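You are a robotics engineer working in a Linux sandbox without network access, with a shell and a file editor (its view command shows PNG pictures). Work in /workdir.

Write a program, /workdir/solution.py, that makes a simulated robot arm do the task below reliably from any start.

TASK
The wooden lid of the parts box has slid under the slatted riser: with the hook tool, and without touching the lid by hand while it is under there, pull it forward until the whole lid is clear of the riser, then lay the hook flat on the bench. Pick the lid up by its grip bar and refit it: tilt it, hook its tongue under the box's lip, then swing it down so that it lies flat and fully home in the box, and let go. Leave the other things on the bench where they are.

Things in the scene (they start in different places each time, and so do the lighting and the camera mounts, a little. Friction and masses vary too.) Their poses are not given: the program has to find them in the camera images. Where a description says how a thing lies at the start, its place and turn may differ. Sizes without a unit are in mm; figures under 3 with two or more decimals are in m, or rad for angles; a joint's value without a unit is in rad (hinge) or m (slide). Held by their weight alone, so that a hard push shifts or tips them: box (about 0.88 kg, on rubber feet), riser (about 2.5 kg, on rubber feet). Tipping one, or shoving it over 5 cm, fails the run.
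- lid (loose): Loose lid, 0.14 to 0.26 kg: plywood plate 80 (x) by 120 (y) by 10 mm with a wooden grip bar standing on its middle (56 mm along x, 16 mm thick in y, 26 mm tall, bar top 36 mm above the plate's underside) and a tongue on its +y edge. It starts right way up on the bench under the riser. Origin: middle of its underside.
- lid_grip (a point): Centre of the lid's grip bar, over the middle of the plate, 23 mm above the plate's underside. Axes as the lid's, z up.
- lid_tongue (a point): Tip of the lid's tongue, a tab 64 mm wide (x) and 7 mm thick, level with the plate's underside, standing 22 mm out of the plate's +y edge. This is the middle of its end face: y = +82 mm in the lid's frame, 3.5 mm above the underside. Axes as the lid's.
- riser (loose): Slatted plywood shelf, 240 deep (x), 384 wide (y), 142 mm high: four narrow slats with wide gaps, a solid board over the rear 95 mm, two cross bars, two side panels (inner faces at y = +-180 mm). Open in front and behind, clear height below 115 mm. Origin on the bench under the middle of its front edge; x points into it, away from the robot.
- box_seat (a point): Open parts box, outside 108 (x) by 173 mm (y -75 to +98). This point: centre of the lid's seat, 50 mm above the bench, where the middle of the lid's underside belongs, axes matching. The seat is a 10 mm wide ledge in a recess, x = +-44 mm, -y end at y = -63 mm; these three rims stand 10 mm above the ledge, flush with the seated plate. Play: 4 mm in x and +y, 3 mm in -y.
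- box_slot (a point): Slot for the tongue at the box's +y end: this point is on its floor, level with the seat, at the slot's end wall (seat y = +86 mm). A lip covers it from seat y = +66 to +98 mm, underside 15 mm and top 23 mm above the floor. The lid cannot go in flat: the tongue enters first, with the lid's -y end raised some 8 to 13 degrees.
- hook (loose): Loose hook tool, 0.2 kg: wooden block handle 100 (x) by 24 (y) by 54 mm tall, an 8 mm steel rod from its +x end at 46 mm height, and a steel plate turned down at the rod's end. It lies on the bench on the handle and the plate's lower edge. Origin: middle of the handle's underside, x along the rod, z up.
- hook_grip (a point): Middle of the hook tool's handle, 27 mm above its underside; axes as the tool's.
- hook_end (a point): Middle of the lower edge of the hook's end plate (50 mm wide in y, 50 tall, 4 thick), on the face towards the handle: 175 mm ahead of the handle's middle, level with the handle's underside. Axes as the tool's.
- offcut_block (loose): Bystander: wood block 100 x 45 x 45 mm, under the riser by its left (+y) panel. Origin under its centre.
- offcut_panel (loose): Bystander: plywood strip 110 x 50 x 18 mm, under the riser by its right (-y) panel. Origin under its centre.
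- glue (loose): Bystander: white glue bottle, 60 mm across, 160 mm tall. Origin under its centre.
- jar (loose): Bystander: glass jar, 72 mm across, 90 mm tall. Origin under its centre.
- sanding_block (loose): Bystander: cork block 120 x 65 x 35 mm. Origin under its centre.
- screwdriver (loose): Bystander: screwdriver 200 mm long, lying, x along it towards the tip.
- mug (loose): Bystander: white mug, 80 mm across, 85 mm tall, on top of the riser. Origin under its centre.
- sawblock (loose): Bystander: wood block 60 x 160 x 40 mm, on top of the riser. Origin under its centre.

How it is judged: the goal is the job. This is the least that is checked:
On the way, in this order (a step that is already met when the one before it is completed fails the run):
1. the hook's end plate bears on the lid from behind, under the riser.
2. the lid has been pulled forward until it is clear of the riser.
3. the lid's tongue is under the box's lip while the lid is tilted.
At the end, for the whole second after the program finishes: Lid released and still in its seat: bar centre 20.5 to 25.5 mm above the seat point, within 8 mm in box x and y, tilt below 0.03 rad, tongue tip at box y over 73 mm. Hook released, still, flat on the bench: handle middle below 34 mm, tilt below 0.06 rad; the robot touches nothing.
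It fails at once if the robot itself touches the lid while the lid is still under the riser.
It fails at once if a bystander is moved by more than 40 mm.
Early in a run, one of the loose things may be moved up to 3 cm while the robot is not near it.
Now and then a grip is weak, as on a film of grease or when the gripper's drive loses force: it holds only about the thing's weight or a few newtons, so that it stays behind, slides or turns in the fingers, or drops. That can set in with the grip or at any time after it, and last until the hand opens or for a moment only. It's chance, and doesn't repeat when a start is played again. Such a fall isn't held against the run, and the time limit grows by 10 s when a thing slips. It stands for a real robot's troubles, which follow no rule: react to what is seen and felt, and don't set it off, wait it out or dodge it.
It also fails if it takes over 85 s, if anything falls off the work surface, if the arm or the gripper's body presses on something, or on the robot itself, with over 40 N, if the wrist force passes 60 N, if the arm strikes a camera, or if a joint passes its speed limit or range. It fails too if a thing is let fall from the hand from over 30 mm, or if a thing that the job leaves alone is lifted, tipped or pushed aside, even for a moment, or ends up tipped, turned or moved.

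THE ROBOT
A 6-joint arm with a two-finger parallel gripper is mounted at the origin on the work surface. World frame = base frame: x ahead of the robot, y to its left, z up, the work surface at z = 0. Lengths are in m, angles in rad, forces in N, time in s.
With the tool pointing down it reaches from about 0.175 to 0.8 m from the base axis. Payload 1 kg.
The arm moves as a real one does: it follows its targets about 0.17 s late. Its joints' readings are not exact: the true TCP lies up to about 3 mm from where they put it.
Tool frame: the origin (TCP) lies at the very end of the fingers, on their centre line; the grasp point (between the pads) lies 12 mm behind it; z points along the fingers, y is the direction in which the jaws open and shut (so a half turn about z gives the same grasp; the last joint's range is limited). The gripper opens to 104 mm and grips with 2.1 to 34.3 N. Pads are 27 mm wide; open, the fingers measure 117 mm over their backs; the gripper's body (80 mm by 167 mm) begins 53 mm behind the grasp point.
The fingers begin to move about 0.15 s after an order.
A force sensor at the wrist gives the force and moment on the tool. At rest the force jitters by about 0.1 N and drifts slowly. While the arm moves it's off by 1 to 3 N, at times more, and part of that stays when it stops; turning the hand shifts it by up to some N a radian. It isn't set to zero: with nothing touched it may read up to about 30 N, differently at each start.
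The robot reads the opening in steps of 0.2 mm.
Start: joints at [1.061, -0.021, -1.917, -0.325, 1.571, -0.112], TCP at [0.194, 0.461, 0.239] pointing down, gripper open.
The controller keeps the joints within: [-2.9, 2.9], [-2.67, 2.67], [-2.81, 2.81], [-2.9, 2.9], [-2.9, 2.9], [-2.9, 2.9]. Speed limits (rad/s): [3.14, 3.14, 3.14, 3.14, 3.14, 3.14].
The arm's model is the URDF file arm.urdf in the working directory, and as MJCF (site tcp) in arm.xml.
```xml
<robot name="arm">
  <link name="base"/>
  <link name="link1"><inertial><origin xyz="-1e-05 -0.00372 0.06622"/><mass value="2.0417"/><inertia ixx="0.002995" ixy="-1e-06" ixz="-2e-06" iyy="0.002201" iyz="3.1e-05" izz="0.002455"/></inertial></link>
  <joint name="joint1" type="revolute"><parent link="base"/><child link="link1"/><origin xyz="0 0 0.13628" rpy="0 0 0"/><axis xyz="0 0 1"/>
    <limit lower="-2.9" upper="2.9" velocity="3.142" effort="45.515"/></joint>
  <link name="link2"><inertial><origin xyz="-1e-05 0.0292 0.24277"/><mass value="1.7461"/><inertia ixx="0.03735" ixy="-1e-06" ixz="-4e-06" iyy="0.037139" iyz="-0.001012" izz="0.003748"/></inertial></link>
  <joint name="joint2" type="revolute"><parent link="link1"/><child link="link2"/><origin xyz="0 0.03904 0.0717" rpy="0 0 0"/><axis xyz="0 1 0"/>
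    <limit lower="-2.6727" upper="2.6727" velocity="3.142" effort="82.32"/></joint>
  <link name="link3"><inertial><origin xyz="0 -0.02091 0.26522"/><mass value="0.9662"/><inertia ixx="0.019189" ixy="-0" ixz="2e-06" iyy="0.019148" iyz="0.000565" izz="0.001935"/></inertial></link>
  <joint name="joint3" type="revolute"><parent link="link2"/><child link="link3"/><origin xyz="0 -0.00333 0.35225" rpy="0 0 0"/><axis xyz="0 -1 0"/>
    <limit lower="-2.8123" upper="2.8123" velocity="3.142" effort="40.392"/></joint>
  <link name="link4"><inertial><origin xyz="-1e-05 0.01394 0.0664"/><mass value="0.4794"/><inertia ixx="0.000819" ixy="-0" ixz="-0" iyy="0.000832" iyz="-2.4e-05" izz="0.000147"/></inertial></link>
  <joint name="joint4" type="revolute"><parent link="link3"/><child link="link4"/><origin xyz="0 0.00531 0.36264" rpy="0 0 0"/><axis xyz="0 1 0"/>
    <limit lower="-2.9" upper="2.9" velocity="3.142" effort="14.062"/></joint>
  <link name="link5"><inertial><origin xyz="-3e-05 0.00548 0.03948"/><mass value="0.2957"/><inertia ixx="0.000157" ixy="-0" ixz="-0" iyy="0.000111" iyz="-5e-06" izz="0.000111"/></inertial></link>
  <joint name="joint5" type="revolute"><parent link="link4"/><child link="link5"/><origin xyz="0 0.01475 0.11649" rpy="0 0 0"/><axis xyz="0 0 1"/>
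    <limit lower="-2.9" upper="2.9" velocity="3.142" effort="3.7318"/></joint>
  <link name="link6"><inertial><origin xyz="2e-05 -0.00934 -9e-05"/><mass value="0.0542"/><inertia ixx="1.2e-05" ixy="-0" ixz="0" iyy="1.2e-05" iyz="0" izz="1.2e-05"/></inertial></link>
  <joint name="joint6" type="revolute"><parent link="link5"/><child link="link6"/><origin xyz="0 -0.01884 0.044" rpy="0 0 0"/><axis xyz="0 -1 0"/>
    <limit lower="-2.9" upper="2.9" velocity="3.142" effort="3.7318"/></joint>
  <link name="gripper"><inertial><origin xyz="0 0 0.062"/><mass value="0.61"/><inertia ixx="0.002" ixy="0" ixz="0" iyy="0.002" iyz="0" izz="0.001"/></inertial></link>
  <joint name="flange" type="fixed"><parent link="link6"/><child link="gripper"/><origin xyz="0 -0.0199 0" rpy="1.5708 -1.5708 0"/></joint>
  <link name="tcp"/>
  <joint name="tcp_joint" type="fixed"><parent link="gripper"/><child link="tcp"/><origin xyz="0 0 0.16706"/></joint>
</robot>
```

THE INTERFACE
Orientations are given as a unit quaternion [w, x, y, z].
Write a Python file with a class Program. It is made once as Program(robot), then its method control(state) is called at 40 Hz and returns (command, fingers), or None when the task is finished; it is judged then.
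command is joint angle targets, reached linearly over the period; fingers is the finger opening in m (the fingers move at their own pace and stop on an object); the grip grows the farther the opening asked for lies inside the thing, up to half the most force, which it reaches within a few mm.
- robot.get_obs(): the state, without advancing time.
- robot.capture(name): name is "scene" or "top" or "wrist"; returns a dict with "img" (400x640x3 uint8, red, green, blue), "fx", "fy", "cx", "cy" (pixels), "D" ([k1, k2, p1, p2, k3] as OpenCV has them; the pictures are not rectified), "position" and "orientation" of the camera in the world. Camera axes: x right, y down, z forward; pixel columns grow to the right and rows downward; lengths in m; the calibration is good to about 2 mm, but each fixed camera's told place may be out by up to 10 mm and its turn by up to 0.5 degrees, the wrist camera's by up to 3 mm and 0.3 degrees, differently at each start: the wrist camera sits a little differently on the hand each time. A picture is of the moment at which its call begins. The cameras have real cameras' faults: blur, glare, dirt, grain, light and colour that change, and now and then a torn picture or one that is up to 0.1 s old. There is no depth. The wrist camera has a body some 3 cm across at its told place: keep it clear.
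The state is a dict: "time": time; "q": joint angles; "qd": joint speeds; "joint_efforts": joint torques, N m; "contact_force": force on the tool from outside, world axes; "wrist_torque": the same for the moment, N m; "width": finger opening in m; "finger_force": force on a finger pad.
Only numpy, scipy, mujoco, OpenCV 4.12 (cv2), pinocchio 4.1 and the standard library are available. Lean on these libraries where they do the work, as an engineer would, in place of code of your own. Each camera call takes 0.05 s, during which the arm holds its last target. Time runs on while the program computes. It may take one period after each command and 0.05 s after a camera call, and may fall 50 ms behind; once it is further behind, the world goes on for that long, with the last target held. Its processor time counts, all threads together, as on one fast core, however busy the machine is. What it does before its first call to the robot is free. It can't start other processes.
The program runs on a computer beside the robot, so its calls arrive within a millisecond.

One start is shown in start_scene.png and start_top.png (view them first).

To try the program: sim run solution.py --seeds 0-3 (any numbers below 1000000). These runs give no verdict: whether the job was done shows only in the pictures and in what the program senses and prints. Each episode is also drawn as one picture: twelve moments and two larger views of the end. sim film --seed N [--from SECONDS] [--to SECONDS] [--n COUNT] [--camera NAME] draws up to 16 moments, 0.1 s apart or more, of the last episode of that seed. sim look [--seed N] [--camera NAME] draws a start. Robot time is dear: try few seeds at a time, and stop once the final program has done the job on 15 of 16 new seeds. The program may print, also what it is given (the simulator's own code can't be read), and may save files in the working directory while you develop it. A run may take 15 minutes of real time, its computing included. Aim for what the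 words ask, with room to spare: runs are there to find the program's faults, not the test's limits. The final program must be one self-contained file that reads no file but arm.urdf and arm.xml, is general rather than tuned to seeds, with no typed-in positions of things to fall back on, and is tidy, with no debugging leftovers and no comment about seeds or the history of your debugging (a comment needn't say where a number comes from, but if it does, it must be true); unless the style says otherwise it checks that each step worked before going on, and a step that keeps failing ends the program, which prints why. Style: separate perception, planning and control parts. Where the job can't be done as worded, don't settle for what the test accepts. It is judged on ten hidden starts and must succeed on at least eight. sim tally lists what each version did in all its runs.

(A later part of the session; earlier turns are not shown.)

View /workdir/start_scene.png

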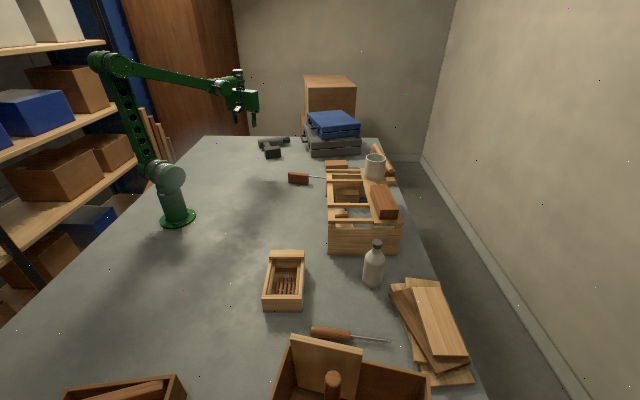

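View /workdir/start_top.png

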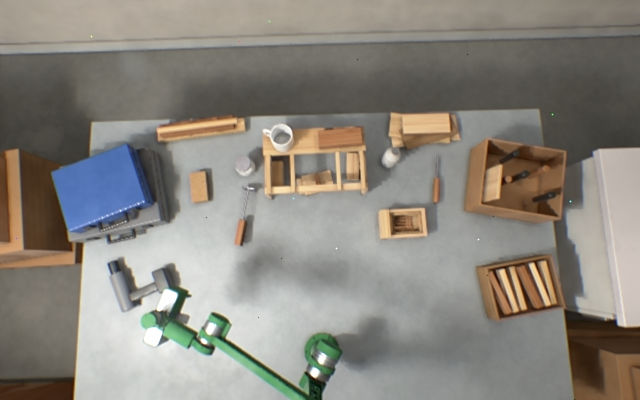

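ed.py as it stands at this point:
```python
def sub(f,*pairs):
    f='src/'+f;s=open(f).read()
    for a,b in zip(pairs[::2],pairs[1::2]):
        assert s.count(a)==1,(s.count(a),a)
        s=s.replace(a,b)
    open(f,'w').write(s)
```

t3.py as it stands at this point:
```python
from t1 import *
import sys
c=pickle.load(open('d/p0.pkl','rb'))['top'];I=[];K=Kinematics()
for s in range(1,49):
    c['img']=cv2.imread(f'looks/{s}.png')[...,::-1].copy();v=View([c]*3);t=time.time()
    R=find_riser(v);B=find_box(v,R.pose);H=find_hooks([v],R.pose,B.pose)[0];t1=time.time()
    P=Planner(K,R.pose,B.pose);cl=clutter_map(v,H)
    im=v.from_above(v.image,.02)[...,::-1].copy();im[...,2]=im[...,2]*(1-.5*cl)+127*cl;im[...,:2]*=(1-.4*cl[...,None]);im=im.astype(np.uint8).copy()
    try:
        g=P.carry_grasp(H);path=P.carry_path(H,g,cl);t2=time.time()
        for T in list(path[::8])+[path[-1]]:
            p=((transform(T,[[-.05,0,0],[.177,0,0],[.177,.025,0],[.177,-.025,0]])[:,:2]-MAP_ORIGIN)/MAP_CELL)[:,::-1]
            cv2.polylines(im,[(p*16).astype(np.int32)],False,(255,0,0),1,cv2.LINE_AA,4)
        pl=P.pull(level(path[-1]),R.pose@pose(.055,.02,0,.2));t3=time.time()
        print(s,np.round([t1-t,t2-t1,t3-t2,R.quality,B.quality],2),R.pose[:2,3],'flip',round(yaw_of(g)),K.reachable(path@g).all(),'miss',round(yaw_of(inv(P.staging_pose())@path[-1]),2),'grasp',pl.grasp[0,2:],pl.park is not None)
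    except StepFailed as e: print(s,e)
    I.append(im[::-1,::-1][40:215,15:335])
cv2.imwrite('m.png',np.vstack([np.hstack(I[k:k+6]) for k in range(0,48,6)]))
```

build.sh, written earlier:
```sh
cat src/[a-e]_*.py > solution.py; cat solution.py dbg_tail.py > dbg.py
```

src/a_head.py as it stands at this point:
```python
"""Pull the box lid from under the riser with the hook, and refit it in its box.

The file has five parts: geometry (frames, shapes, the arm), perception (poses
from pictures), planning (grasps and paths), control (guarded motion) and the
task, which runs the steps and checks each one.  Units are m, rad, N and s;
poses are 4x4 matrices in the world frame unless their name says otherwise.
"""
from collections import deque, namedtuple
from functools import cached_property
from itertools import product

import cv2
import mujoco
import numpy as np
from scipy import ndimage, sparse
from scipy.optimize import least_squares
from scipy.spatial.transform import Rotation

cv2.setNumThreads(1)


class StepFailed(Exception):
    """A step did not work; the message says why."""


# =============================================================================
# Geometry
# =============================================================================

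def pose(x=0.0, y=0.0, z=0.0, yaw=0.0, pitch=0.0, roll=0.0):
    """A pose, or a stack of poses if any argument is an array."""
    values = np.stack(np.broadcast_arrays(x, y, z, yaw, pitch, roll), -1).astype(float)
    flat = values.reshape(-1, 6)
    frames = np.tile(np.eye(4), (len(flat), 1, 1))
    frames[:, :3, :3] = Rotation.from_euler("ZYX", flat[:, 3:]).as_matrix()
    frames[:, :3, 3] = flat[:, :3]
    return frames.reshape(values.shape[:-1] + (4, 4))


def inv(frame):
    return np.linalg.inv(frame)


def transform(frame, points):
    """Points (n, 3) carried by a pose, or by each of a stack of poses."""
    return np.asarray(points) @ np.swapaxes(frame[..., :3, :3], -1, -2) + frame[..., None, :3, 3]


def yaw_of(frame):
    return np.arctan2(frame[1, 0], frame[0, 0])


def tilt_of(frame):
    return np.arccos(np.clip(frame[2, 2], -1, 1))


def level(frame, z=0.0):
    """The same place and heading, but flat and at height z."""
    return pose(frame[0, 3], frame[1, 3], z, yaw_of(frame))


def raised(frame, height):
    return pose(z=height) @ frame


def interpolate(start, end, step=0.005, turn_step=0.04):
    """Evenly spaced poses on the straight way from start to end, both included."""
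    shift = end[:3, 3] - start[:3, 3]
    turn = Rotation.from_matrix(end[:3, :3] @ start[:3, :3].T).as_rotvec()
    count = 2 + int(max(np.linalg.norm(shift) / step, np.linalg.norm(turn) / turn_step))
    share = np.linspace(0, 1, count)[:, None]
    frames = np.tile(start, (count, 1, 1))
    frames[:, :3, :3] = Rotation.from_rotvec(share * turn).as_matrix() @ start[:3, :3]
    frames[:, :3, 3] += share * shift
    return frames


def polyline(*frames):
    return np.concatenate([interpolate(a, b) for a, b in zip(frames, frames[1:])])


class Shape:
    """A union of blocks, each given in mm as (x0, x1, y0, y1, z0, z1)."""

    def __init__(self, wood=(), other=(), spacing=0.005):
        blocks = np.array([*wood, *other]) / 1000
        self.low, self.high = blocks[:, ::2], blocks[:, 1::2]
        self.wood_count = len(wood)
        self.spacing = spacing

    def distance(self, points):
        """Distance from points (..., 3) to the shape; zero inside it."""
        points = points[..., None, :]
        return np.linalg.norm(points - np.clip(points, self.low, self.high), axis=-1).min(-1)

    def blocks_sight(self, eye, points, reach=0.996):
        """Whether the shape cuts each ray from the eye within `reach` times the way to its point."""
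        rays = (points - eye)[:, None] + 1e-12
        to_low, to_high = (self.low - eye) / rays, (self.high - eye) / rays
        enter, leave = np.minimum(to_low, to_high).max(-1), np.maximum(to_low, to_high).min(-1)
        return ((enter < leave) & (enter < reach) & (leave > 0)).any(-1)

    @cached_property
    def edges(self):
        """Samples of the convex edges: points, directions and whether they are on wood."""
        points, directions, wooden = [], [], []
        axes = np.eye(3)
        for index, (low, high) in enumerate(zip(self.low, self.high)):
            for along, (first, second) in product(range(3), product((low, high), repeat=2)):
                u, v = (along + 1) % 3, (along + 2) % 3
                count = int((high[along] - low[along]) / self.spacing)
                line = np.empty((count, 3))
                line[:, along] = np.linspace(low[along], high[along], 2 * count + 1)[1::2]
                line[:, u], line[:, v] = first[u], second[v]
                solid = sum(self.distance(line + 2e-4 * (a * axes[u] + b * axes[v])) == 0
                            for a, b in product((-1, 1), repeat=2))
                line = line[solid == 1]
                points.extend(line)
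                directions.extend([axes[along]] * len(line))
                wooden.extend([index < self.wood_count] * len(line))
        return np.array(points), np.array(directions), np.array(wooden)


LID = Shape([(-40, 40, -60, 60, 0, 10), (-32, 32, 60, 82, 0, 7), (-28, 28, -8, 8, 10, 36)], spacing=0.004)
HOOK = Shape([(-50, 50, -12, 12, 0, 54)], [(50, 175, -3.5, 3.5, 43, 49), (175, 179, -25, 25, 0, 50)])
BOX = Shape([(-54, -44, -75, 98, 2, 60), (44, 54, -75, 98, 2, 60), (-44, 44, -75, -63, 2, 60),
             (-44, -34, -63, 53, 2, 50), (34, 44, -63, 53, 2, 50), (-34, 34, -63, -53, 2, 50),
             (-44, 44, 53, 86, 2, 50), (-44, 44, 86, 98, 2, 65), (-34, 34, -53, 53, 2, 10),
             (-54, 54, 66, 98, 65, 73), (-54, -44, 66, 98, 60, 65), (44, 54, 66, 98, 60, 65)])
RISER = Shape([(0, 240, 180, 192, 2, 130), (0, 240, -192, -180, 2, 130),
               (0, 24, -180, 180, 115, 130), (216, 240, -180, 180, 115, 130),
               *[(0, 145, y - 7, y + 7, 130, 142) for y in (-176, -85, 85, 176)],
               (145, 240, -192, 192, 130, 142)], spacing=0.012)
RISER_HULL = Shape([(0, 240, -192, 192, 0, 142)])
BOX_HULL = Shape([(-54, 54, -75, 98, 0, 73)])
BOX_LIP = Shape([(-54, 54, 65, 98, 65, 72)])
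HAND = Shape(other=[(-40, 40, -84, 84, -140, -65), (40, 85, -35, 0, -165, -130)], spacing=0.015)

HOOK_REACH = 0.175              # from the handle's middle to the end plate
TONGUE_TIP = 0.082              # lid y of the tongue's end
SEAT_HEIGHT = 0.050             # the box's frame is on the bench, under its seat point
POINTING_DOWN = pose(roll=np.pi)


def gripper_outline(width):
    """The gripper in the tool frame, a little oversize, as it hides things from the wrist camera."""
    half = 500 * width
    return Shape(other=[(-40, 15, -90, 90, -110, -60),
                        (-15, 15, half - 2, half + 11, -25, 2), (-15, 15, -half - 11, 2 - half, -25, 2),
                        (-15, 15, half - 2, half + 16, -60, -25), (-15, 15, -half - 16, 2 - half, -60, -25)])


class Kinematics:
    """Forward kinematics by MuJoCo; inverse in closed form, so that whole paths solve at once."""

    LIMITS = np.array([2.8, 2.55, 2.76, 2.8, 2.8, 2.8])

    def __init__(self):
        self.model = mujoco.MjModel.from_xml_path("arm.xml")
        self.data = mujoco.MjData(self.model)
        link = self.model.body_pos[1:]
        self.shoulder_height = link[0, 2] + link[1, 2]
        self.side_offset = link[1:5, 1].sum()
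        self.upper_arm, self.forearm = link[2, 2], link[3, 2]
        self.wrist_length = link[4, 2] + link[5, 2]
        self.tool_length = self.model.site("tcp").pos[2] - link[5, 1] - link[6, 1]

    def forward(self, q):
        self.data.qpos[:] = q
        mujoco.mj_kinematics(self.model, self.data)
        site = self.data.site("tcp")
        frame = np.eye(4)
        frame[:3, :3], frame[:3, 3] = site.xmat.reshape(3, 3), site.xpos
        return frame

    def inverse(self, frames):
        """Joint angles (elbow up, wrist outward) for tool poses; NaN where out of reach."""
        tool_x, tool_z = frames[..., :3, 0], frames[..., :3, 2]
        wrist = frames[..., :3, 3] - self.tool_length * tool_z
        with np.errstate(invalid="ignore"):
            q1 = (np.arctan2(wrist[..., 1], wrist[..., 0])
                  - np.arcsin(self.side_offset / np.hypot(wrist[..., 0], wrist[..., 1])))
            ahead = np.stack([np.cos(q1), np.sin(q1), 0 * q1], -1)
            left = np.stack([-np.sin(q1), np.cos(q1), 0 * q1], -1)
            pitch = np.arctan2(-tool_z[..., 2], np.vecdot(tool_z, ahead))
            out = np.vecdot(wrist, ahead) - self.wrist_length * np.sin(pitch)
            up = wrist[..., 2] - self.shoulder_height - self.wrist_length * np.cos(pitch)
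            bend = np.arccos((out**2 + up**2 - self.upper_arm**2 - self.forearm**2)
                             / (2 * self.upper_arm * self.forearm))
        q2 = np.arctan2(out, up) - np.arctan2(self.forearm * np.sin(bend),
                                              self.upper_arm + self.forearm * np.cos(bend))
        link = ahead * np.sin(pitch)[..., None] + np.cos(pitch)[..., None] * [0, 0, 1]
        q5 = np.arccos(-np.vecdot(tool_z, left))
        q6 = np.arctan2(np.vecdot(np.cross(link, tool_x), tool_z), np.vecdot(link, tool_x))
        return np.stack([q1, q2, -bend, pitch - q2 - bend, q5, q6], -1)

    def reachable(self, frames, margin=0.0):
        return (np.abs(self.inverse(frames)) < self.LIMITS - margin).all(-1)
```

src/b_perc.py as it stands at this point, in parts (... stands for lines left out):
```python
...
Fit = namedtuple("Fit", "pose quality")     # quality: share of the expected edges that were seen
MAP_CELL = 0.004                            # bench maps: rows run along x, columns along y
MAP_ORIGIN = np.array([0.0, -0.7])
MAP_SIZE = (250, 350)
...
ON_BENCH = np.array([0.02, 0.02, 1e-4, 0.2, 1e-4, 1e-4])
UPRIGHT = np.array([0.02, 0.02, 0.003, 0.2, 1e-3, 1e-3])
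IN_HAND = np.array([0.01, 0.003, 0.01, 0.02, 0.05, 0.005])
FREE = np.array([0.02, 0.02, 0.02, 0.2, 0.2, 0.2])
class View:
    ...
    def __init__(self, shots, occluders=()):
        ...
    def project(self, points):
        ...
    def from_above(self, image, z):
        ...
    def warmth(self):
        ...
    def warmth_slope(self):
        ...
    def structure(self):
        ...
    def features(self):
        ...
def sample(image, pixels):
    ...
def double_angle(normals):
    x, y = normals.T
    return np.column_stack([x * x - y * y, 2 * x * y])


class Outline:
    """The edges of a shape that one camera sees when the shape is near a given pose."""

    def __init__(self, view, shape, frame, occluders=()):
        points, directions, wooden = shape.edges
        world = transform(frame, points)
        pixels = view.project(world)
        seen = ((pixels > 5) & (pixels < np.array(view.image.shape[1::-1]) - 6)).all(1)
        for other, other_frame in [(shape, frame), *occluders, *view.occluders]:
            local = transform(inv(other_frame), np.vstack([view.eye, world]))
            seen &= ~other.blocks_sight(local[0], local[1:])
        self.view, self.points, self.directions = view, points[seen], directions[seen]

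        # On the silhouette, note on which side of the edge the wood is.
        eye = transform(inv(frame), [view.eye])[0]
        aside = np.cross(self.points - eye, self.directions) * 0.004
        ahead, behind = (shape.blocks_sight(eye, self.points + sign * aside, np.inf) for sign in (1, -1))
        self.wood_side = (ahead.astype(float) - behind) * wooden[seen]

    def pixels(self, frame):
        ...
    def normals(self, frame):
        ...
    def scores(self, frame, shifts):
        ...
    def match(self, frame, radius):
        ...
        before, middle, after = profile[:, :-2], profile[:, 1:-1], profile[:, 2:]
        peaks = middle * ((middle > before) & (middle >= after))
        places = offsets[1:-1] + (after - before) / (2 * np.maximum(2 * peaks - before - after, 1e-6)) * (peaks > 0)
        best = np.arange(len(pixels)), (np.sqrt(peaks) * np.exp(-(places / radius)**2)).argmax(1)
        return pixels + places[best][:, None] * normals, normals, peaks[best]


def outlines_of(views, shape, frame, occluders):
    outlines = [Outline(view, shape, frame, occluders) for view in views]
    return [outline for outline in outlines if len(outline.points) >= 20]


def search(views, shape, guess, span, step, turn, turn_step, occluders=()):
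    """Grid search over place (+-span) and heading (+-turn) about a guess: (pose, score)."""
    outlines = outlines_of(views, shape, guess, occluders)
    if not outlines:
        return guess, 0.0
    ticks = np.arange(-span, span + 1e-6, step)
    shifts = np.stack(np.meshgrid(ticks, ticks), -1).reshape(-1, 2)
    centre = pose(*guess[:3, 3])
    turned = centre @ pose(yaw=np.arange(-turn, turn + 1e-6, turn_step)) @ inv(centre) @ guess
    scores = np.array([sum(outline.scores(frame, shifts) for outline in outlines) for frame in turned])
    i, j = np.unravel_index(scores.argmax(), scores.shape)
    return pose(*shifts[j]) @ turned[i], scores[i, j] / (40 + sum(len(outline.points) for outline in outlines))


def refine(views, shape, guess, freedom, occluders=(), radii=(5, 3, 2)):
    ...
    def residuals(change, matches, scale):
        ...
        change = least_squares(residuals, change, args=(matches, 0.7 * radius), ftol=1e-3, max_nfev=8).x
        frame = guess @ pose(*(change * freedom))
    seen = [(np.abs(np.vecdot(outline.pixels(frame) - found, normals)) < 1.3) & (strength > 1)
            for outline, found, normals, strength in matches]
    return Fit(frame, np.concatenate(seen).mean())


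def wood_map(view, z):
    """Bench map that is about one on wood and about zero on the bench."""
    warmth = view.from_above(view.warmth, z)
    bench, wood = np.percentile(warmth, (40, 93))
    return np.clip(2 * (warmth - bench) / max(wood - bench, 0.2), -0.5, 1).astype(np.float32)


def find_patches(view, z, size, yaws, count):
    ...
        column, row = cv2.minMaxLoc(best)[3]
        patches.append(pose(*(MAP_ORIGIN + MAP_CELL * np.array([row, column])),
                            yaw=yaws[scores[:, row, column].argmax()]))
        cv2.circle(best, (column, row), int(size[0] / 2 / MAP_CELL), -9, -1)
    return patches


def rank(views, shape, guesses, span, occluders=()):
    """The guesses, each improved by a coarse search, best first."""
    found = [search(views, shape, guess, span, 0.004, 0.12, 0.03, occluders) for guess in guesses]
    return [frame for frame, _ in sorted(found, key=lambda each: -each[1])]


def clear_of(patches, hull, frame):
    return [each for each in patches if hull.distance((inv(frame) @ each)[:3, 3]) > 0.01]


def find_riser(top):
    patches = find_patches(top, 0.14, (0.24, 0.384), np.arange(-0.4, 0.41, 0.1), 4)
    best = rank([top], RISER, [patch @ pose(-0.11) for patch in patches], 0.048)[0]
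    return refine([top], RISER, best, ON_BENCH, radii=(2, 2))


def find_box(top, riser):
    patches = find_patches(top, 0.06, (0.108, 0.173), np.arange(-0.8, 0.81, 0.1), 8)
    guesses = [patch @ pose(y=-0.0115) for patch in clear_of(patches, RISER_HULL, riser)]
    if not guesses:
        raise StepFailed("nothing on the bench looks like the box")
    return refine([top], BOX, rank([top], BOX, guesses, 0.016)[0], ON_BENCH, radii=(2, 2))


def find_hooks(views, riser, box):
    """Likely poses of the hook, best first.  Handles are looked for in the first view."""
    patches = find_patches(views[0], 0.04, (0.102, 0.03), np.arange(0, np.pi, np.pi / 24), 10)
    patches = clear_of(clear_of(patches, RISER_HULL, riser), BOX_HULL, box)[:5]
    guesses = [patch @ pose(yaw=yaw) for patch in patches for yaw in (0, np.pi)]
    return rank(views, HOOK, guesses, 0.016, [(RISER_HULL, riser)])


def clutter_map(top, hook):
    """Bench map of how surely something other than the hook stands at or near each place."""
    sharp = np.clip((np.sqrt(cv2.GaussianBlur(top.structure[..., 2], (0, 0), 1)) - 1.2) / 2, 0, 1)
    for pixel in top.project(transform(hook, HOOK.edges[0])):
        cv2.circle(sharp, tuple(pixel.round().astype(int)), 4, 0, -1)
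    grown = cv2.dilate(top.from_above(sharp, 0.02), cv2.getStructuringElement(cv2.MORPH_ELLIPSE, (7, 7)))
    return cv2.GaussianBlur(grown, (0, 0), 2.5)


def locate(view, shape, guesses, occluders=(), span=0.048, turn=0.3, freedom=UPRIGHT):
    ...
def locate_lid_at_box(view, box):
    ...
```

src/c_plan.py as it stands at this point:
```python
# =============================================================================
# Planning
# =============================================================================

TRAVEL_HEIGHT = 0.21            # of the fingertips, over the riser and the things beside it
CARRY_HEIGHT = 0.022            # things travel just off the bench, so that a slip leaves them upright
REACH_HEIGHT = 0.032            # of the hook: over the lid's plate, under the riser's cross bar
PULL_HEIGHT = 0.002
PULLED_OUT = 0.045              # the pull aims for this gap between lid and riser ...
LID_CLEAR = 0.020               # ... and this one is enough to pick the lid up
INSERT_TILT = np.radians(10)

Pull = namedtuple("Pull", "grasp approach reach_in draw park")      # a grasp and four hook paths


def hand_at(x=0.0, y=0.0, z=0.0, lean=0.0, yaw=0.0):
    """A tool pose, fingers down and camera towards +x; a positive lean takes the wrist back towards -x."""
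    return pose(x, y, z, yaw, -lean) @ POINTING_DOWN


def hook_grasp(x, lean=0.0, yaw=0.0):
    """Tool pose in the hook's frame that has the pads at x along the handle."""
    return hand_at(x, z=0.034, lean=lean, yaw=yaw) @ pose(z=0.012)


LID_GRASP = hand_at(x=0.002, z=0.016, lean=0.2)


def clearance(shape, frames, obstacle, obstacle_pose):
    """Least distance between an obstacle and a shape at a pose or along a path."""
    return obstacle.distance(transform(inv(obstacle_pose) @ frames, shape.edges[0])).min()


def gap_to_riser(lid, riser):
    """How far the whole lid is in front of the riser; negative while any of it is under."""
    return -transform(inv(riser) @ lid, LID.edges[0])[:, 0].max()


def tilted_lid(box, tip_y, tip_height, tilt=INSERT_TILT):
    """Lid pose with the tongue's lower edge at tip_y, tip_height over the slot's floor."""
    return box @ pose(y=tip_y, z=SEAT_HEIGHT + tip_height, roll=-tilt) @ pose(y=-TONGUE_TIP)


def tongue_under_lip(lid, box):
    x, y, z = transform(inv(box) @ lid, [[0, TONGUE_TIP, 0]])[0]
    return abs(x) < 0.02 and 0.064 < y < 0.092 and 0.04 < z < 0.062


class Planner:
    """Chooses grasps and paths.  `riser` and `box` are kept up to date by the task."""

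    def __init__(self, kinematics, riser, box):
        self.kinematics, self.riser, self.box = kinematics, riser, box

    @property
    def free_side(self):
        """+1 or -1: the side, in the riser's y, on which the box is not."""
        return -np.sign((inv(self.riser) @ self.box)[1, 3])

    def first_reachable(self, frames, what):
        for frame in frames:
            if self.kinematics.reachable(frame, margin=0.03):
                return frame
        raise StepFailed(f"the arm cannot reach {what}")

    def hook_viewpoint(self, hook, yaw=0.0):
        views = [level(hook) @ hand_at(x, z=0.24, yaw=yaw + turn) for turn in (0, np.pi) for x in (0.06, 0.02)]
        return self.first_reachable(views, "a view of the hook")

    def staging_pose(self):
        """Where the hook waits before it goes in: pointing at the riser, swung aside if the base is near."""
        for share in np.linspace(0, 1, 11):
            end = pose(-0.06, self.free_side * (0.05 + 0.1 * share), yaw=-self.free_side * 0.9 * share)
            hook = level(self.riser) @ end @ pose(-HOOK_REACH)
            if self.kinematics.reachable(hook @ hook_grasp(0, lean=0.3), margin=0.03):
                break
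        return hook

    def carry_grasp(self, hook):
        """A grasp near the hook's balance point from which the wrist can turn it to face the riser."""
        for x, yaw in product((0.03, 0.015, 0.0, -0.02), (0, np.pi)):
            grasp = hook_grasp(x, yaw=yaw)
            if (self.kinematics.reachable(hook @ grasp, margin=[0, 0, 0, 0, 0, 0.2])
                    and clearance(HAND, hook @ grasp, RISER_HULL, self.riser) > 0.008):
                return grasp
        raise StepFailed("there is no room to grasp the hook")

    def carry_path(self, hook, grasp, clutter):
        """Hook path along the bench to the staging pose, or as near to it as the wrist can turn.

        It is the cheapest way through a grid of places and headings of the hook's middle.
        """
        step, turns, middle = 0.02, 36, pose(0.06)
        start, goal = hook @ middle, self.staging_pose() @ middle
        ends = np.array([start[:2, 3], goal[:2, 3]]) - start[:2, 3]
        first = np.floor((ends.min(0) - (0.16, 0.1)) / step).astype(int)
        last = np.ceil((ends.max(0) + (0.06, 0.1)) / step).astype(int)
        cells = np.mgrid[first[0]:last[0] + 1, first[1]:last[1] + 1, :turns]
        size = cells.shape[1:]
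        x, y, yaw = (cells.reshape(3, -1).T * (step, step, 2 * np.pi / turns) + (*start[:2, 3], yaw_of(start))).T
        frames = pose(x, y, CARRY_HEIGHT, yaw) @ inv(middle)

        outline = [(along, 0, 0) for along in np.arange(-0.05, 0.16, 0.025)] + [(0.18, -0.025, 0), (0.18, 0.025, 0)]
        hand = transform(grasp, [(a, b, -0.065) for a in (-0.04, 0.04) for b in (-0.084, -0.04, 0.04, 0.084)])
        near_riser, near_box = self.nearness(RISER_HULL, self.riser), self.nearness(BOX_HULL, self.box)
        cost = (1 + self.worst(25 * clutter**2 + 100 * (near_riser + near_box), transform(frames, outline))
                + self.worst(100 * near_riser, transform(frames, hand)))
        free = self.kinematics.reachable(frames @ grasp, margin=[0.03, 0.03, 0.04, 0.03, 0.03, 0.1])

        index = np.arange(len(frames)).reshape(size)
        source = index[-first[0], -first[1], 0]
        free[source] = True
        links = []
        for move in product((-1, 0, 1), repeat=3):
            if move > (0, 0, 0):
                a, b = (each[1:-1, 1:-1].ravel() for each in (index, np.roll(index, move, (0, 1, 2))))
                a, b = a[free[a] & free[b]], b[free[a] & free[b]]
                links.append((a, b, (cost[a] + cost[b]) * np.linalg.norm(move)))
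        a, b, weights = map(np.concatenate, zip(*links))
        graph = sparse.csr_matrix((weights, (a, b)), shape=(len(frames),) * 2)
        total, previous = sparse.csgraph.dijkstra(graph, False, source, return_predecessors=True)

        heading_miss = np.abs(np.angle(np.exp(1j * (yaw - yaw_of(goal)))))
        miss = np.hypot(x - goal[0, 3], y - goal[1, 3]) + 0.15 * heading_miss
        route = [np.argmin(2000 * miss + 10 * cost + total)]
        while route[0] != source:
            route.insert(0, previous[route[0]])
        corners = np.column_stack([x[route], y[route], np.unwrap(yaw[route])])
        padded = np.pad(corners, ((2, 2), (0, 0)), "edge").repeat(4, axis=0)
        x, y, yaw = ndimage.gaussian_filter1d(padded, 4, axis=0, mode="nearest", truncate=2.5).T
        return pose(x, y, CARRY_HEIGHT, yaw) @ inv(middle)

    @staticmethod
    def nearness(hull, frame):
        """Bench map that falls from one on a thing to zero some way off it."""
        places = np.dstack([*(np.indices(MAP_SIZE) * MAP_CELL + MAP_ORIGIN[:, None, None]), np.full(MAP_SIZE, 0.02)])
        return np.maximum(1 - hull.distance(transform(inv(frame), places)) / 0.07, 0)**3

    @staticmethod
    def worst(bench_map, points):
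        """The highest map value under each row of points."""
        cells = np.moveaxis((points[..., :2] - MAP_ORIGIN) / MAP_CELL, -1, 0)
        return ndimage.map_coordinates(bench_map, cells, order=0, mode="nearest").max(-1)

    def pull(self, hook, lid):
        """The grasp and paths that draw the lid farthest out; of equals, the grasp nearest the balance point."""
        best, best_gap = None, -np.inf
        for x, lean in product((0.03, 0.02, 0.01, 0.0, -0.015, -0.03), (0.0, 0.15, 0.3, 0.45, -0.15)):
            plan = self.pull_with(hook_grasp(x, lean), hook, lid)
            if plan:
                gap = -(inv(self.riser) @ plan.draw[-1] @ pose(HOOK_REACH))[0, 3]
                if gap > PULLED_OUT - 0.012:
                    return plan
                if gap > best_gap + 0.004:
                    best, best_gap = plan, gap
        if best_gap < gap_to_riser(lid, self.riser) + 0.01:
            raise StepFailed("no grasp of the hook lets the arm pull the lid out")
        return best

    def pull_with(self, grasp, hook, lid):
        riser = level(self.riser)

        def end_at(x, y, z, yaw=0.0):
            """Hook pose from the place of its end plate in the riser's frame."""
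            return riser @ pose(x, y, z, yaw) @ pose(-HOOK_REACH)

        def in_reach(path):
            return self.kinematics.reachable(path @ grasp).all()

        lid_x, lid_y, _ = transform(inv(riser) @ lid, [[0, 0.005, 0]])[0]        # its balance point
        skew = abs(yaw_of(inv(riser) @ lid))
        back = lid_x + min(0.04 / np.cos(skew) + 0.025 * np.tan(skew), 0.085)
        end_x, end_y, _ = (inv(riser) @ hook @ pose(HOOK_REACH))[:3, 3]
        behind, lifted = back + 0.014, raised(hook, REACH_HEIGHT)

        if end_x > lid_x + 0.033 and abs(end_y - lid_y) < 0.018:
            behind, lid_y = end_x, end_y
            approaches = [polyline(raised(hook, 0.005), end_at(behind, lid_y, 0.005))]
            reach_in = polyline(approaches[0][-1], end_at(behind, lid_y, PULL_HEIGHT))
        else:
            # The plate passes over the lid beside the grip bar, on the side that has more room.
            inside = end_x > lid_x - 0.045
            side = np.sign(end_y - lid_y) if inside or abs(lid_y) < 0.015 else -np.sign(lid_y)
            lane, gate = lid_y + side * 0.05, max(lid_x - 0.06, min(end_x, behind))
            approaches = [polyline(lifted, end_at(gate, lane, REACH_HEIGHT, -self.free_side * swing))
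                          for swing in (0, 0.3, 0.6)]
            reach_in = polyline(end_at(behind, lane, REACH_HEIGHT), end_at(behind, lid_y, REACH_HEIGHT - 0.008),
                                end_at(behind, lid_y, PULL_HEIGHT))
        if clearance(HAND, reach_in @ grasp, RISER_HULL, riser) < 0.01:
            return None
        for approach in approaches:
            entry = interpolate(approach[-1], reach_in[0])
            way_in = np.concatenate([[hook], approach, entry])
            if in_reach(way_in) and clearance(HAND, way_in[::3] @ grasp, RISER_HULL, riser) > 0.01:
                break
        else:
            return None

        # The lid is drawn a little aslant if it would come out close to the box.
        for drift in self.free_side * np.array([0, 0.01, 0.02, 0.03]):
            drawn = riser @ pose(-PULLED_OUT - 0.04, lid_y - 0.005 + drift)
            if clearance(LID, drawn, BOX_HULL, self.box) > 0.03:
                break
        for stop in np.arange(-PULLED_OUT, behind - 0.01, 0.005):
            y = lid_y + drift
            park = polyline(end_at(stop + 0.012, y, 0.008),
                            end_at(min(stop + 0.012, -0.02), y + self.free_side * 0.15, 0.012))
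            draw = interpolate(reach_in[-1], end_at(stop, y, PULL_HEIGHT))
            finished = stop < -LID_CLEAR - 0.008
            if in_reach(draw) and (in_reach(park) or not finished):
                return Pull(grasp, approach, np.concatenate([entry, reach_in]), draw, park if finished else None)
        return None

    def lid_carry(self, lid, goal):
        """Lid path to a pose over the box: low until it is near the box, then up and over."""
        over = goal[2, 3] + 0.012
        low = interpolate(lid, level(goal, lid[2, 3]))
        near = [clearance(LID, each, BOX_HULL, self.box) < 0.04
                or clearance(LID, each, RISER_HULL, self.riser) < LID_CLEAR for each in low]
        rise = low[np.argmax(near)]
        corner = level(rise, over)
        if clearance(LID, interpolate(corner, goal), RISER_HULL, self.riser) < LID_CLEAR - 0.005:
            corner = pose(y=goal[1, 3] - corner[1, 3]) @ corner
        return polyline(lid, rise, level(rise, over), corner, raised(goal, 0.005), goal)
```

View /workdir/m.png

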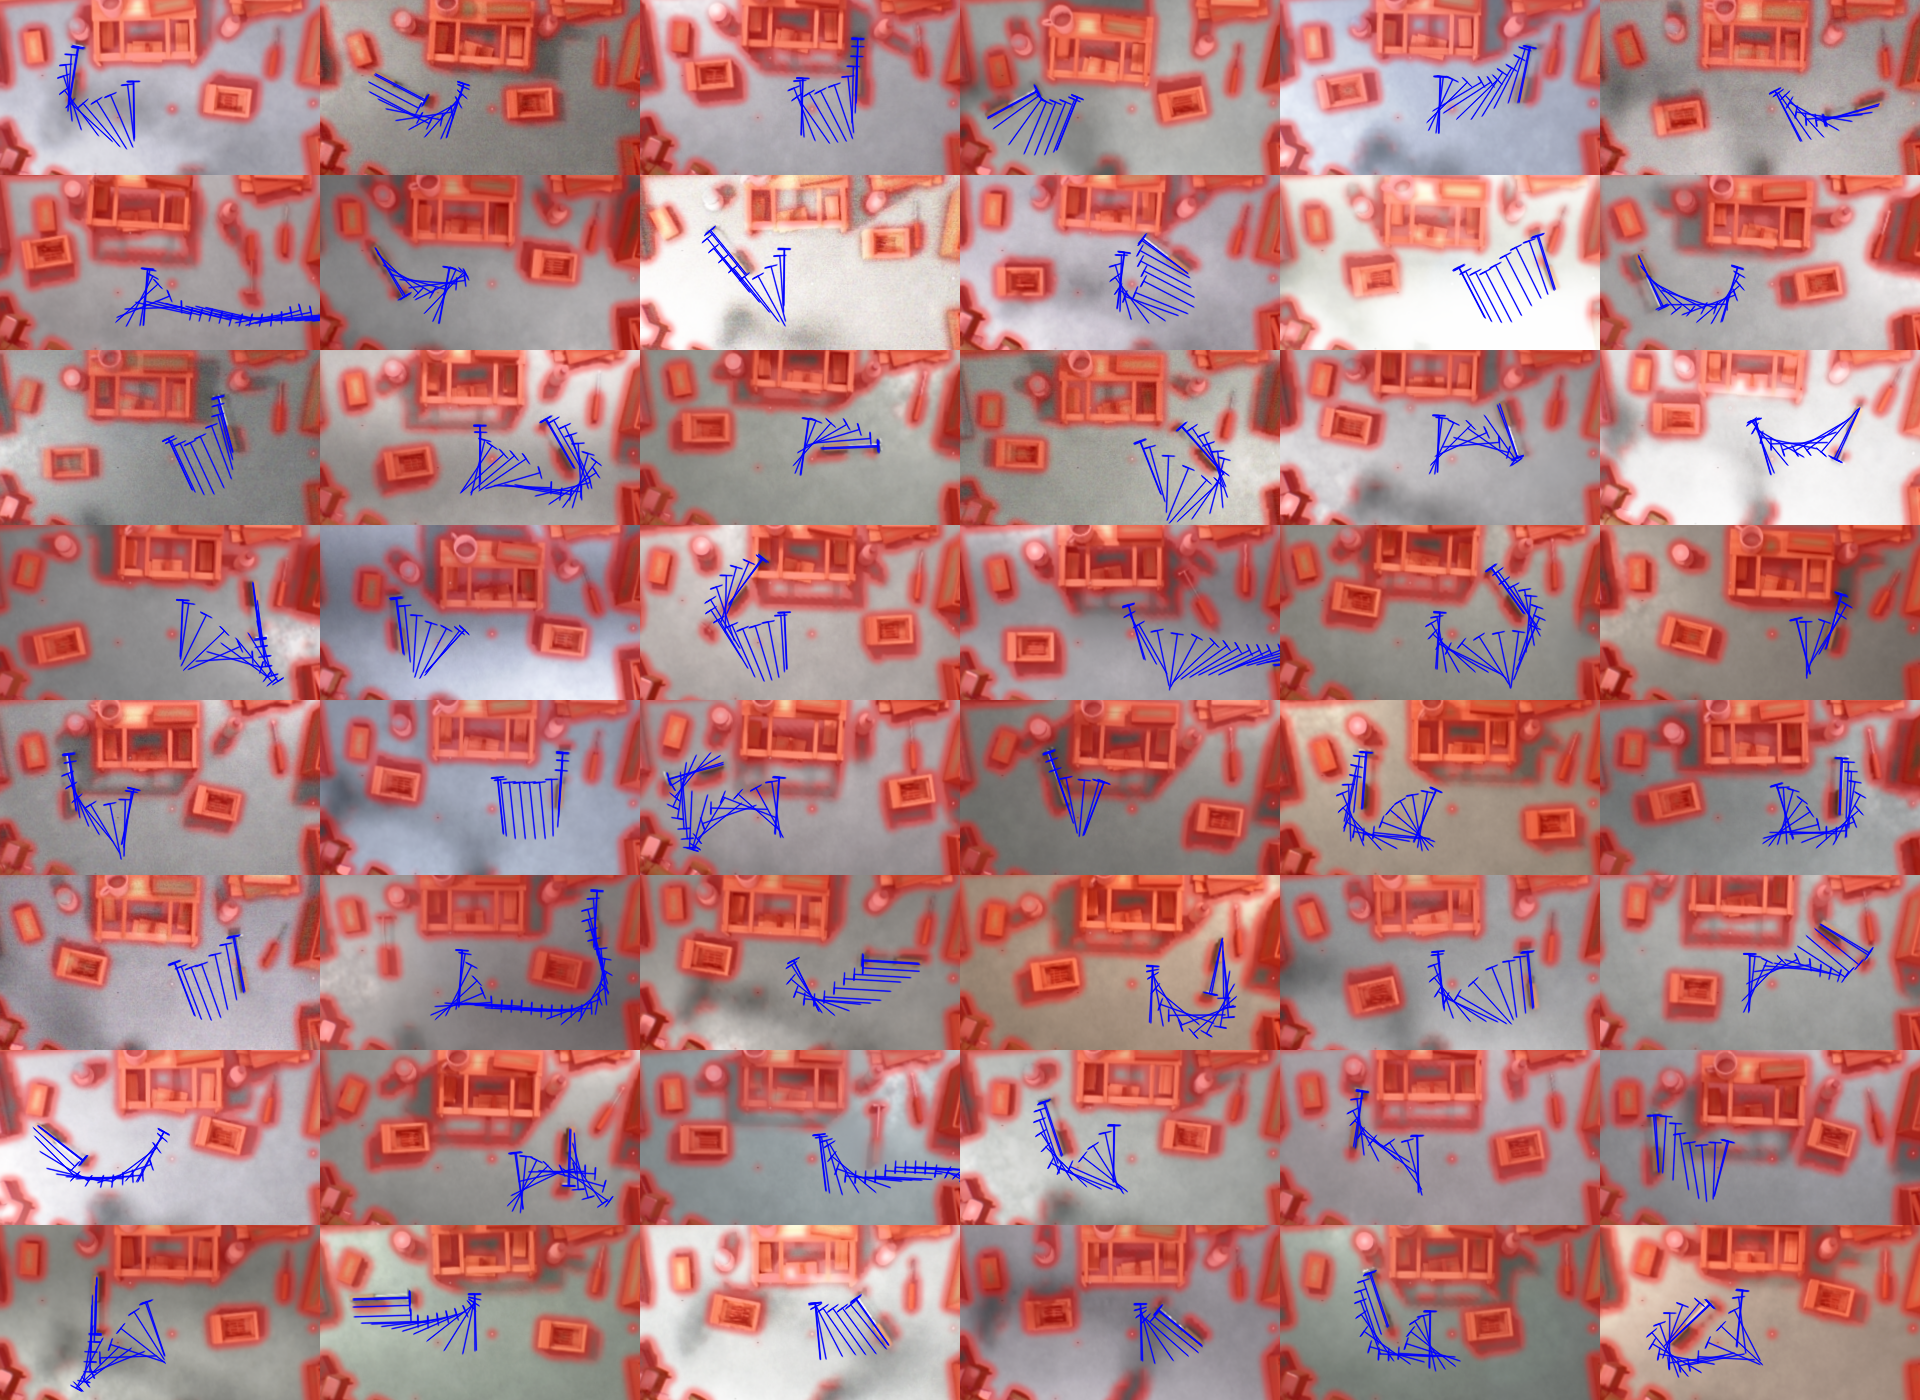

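```bash
cd /workdir; python - <<'E'
from ed import sub
sub('a_head.py','BOX = Shape(','HOOK_END = Shape(other=[(160, 175, -3.5, 3.5, 43, 49), (175, 179, -25, 25, 0, 50)], spacing=0.003)\nBOX = Shape(')
sub('b_perc.py','''def __init__(self, view, shape, frame, occluders=()):''','''def __init__(self, view, shape, frame, occluders=(), most=1000):''',
'''        self.view, self.points''','''        seen = np.flatnonzero(seen)[::1 + seen.sum() // most]
        self.view, self.points''',
'''def outlines_of(views, shape, frame, occluders):
    outlines = [Outline(view, shape, frame, occluders) for''','''def outlines_of(views, shape, frame, occluders, most=1000):
    outlines = [Outline(view, shape, frame, occluders, most) for''',
'outlines_of(views, shape, guess, occluders)','outlines_of(views, shape, guess, occluders, most=200)',
'''def rank(views, shape, guesses, span, occluders=()):
    """The guesses, each improved by a coarse search, best first."""
    found = [search(views, shape, guess, span, 0.004, 0.12, 0.03, occluders) for guess in guesses]
    return [frame for frame, _ in sorted(found, key=lambda each: -each[1])]
''','''def best_of(top, shape, guesses, span, turn):
    """Fit of a thing on the bench in the top view, from the most promising of the guesses."""
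    frame, _ = max((search([top], shape, guess, span, 0.004, turn, turn / 4) for guess in guesses),
                   key=lambda each: each[1])
    return refine([top], shape, frame, ON_BENCH, radii=(2, 2))
''','''    best = rank([top], RISER, [patch @ pose(-0.11) for patch in patches], 0.048)[0]
    return refine([top], RISER, best, ON_BENCH, radii=(2, 2))''','''    return best_of(top, RISER, [patch @ pose(-0.11) for patch in patches], 0.048, 0.12)''',
'refine([top], BOX, rank([top], BOX, guesses, 0.016)[0], ON_BENCH, radii=(2, 2))','best_of(top, BOX, guesses, 0.036, 0.28)',
'''BOX_HULL, box)[:5]
    guesses = [patch @ pose(yaw=yaw) for patch in patches for yaw in (0, np.pi)]
    return rank(views, HOOK, guesses, 0.016, [(RISER_HULL, riser)])
''','''BOX_HULL, box)[:5]
    wood, hidden_by, found = wood_map(views[0], 0.04), [(RISER_HULL, riser), (BOX_HULL, box)], []
    beside_rod = list(product((0.07, 0.1, 0.13, 0.16), (-0.02, 0, 0.02), (0,)))
    for patch, yaw in product(patches, (0, np.pi)):
        frame, score = search(views, HOOK, patch @ pose(yaw=yaw), 0.016, 0.004, 0.12, 0.03, hidden_by)
        # The end plate tells the hook from a screwdriver, and bare bench by the rod from a pile of wood.
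        end_score = search(views, HOOK_END, frame, 0.004, 0.004, 0, 1, hidden_by)[1]
        found.append((score + end_score - map_values(wood, transform(frame, beside_rod)).clip(0).mean(), frame))
    return [frame for _, frame in sorted(found, key=lambda each: -each[0])]
''','''def wood_map(''','''def map_values(bench_map, points):
    cells = np.moveaxis((points[..., :2] - MAP_ORIGIN) / MAP_CELL, -1, 0)
    return ndimage.map_coordinates(bench_map, cells, order=0, mode="nearest")


def wood_map(''','''    for pixel in top.project(transform(hook, HOOK.edges[0])):
        cv2.circle(sharp, tuple(pixel.round().astype(int)), 4, 0, -1)
''','''    off_hook = np.ones(sharp.shape, np.uint8)
    for pixel in top.project(transform(hook, HOOK.edges[0])):
        cv2.circle(off_hook, tuple(pixel.round().astype(int)), 4, 0, -1)
    # Next to the hook, what is neither brighter nor warmer than the bench is probably its shadow.
    grey = cv2.GaussianBlur(top.image[..., 1], (0, 0), 1)
    solid = (grey > 1.12 * cv2.medianBlur(grey.astype(np.uint8), 41)) | (top.warmth > np.median(top.warmth) + 0.2)
    shadow = (cv2.distanceTransform(off_hook, cv2.DIST_L2, 3) < 11) & ~ndimage.maximum_filter(solid & (off_hook > 0), 7)
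    sharp *= off_hook * np.where(shadow, 0.3, 1)
''','FREE = np','IN_HAND_LEVEL = np.array([0.01, 0.004, 0.004, 0.02, 0.003, 0.003])\nFREE = np')
sub('c_plan.py','''    @staticmethod
    def worst(bench_map, points):
        """The highest map value under each row of points."""
        cells = np.moveaxis((points[..., :2] - MAP_ORIGIN) / MAP_CELL, -1, 0)
        return ndimage.map_coordinates(bench_map, cells, order=0, mode="nearest").max(-1)

''','','''self.worst(25 * clutter**2 + 100 * (near_riser + near_box), transform(frames, outline))
                + self.worst(100 * near_riser, transform(frames, hand)))''','''map_values(25 * clutter**2 + 100 * (near_riser + near_box), transform(frames, outline)).max(1)
                + map_values(100 * near_riser, transform(frames, hand)).max(1))''')
E
sh build.sh; python t3.py | awk '{print $1,$2,$5,$6}' | xargs
```

View /workdir/m.png

```bash
cd /workdir; time sim run dbg.py --seeds 2
```

```text
1 [0.94 0.82 0.77] 2 [0.97 0.87 0.8 3 [0.73 0.86 0.71] 4 [0.89 0.82 0.74] 5 [0.81 0.81 0.75] 6 [0.8 0.86 0.79] 7 no the hook 8 [0.71 0.85 0.74] 9 [0.68 0.76 0.7 10 [0.82 0.82 0.77] 11 [0.75 0.81 0.73] 12 [0.74 0.84 0.74] 13 [0.7 0.84 0.72] 14 [0.8 0.81 0.82] 15 [0.69 0.85 0.8 16 [0.66 0.8 0.74] 17 [0.82 0.83 0.8 18 [0.78 0.8 0.74] 19 [0.64 0.87 0.77] 20 [0.7 0.86 0.78] 21 [0.8 0.84 0.79] 22 [0.56 0.85 0.74] 23 [0.8 0.81 0.77] 24 [0.82 0.85 0.78] 25 [0.76 0.83 0.84] 26 [0.68 0.88 0.76] 27 [0.67 0.83 0.79] 28 [0.54 0.82 0.74] 29 [0.86 0.84 0.72] 30 [0.74 0.86 0.8 31 [0.68 0.82 0.86] 32 [0.8 0.86 0.74] 33 [0.86 0.79 0.22] 34 [0.76 0.84 0.84] 35 [0.74 0.79 0.85] 36 [0.77 0.82 0.83] 37 [0.81 0.87 0.78] 38 [0.83 0.85 0.82] 39 [0.8 0.8 0.8 40 [0.84 0.84 0.76] 41 [0.74 0.84 0.79] 42 [0.85 0.82 0.72] 43 [0.74 0.79 0.79] 44 [0.81 0.82 0.77] 45 [0.76 0.71 0.76] 46 [0.81 0.86 0.77] 47 [0.78 0.82 0.82] 48 [0.76 0.81 0.73]
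```

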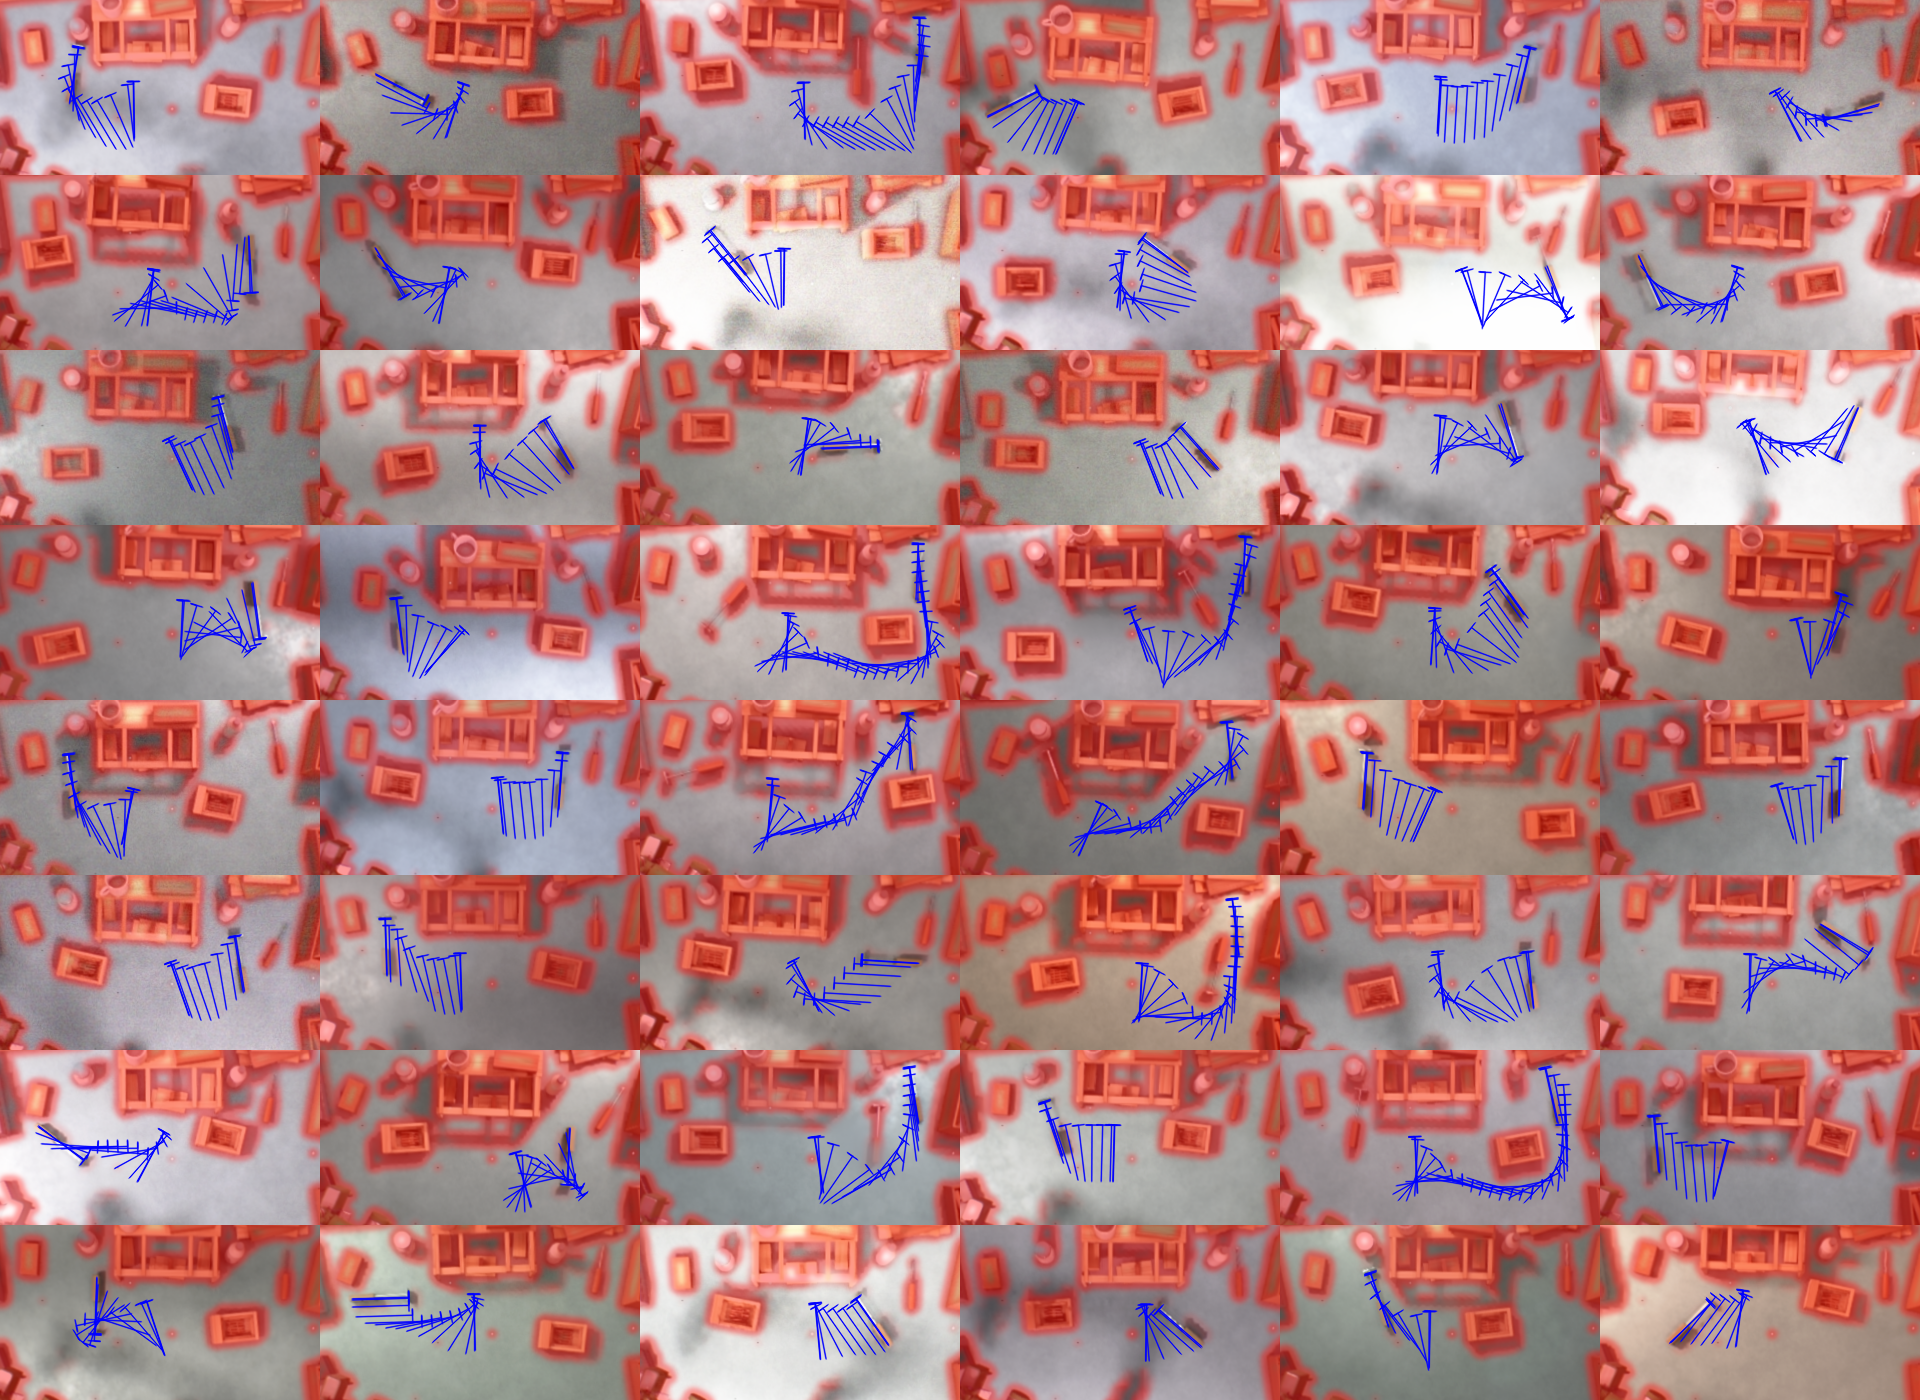

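```text
seed 2: ran (43.47 s, 1.69 s of it while the program computed)
  peaks (forces smoothed over 0.04 s; joint_speed as a share of its limit): {'wrist_N': 2.64, 'joint_speed': 0.58}
  printed:
    [  0.0 s] finding the things
    [  0.0 s] bringing the hook to the riser
    [ 10.4 s] pulling the lid out
    [ 27.6 s] refitting the lid
    [[ 9.99997013e-01  2.24520189e-03 -9.65759822e-04  9.54151379e-04]
     [-2.25282709e-03  9.99965715e-01 -7.96828619e-03 -1.01100592e-03]
     [ 9.47836299e-04  7.97043808e-03  9.99967786e-01  4.88952555e-02]
     [ 0.00000000e+00  0.00000000e+00  0.00000000e+00  1.00000000e+00]]
    [ 41.8 s] done: the lid is home and the hook lies on the bench
    d/run_32737.pkl
seed 2 drawn, picture: /workdir/pics/film_4_2.png
1 run

real	1m39.216s
user	0m0.044s
sys	0m0.007s
```

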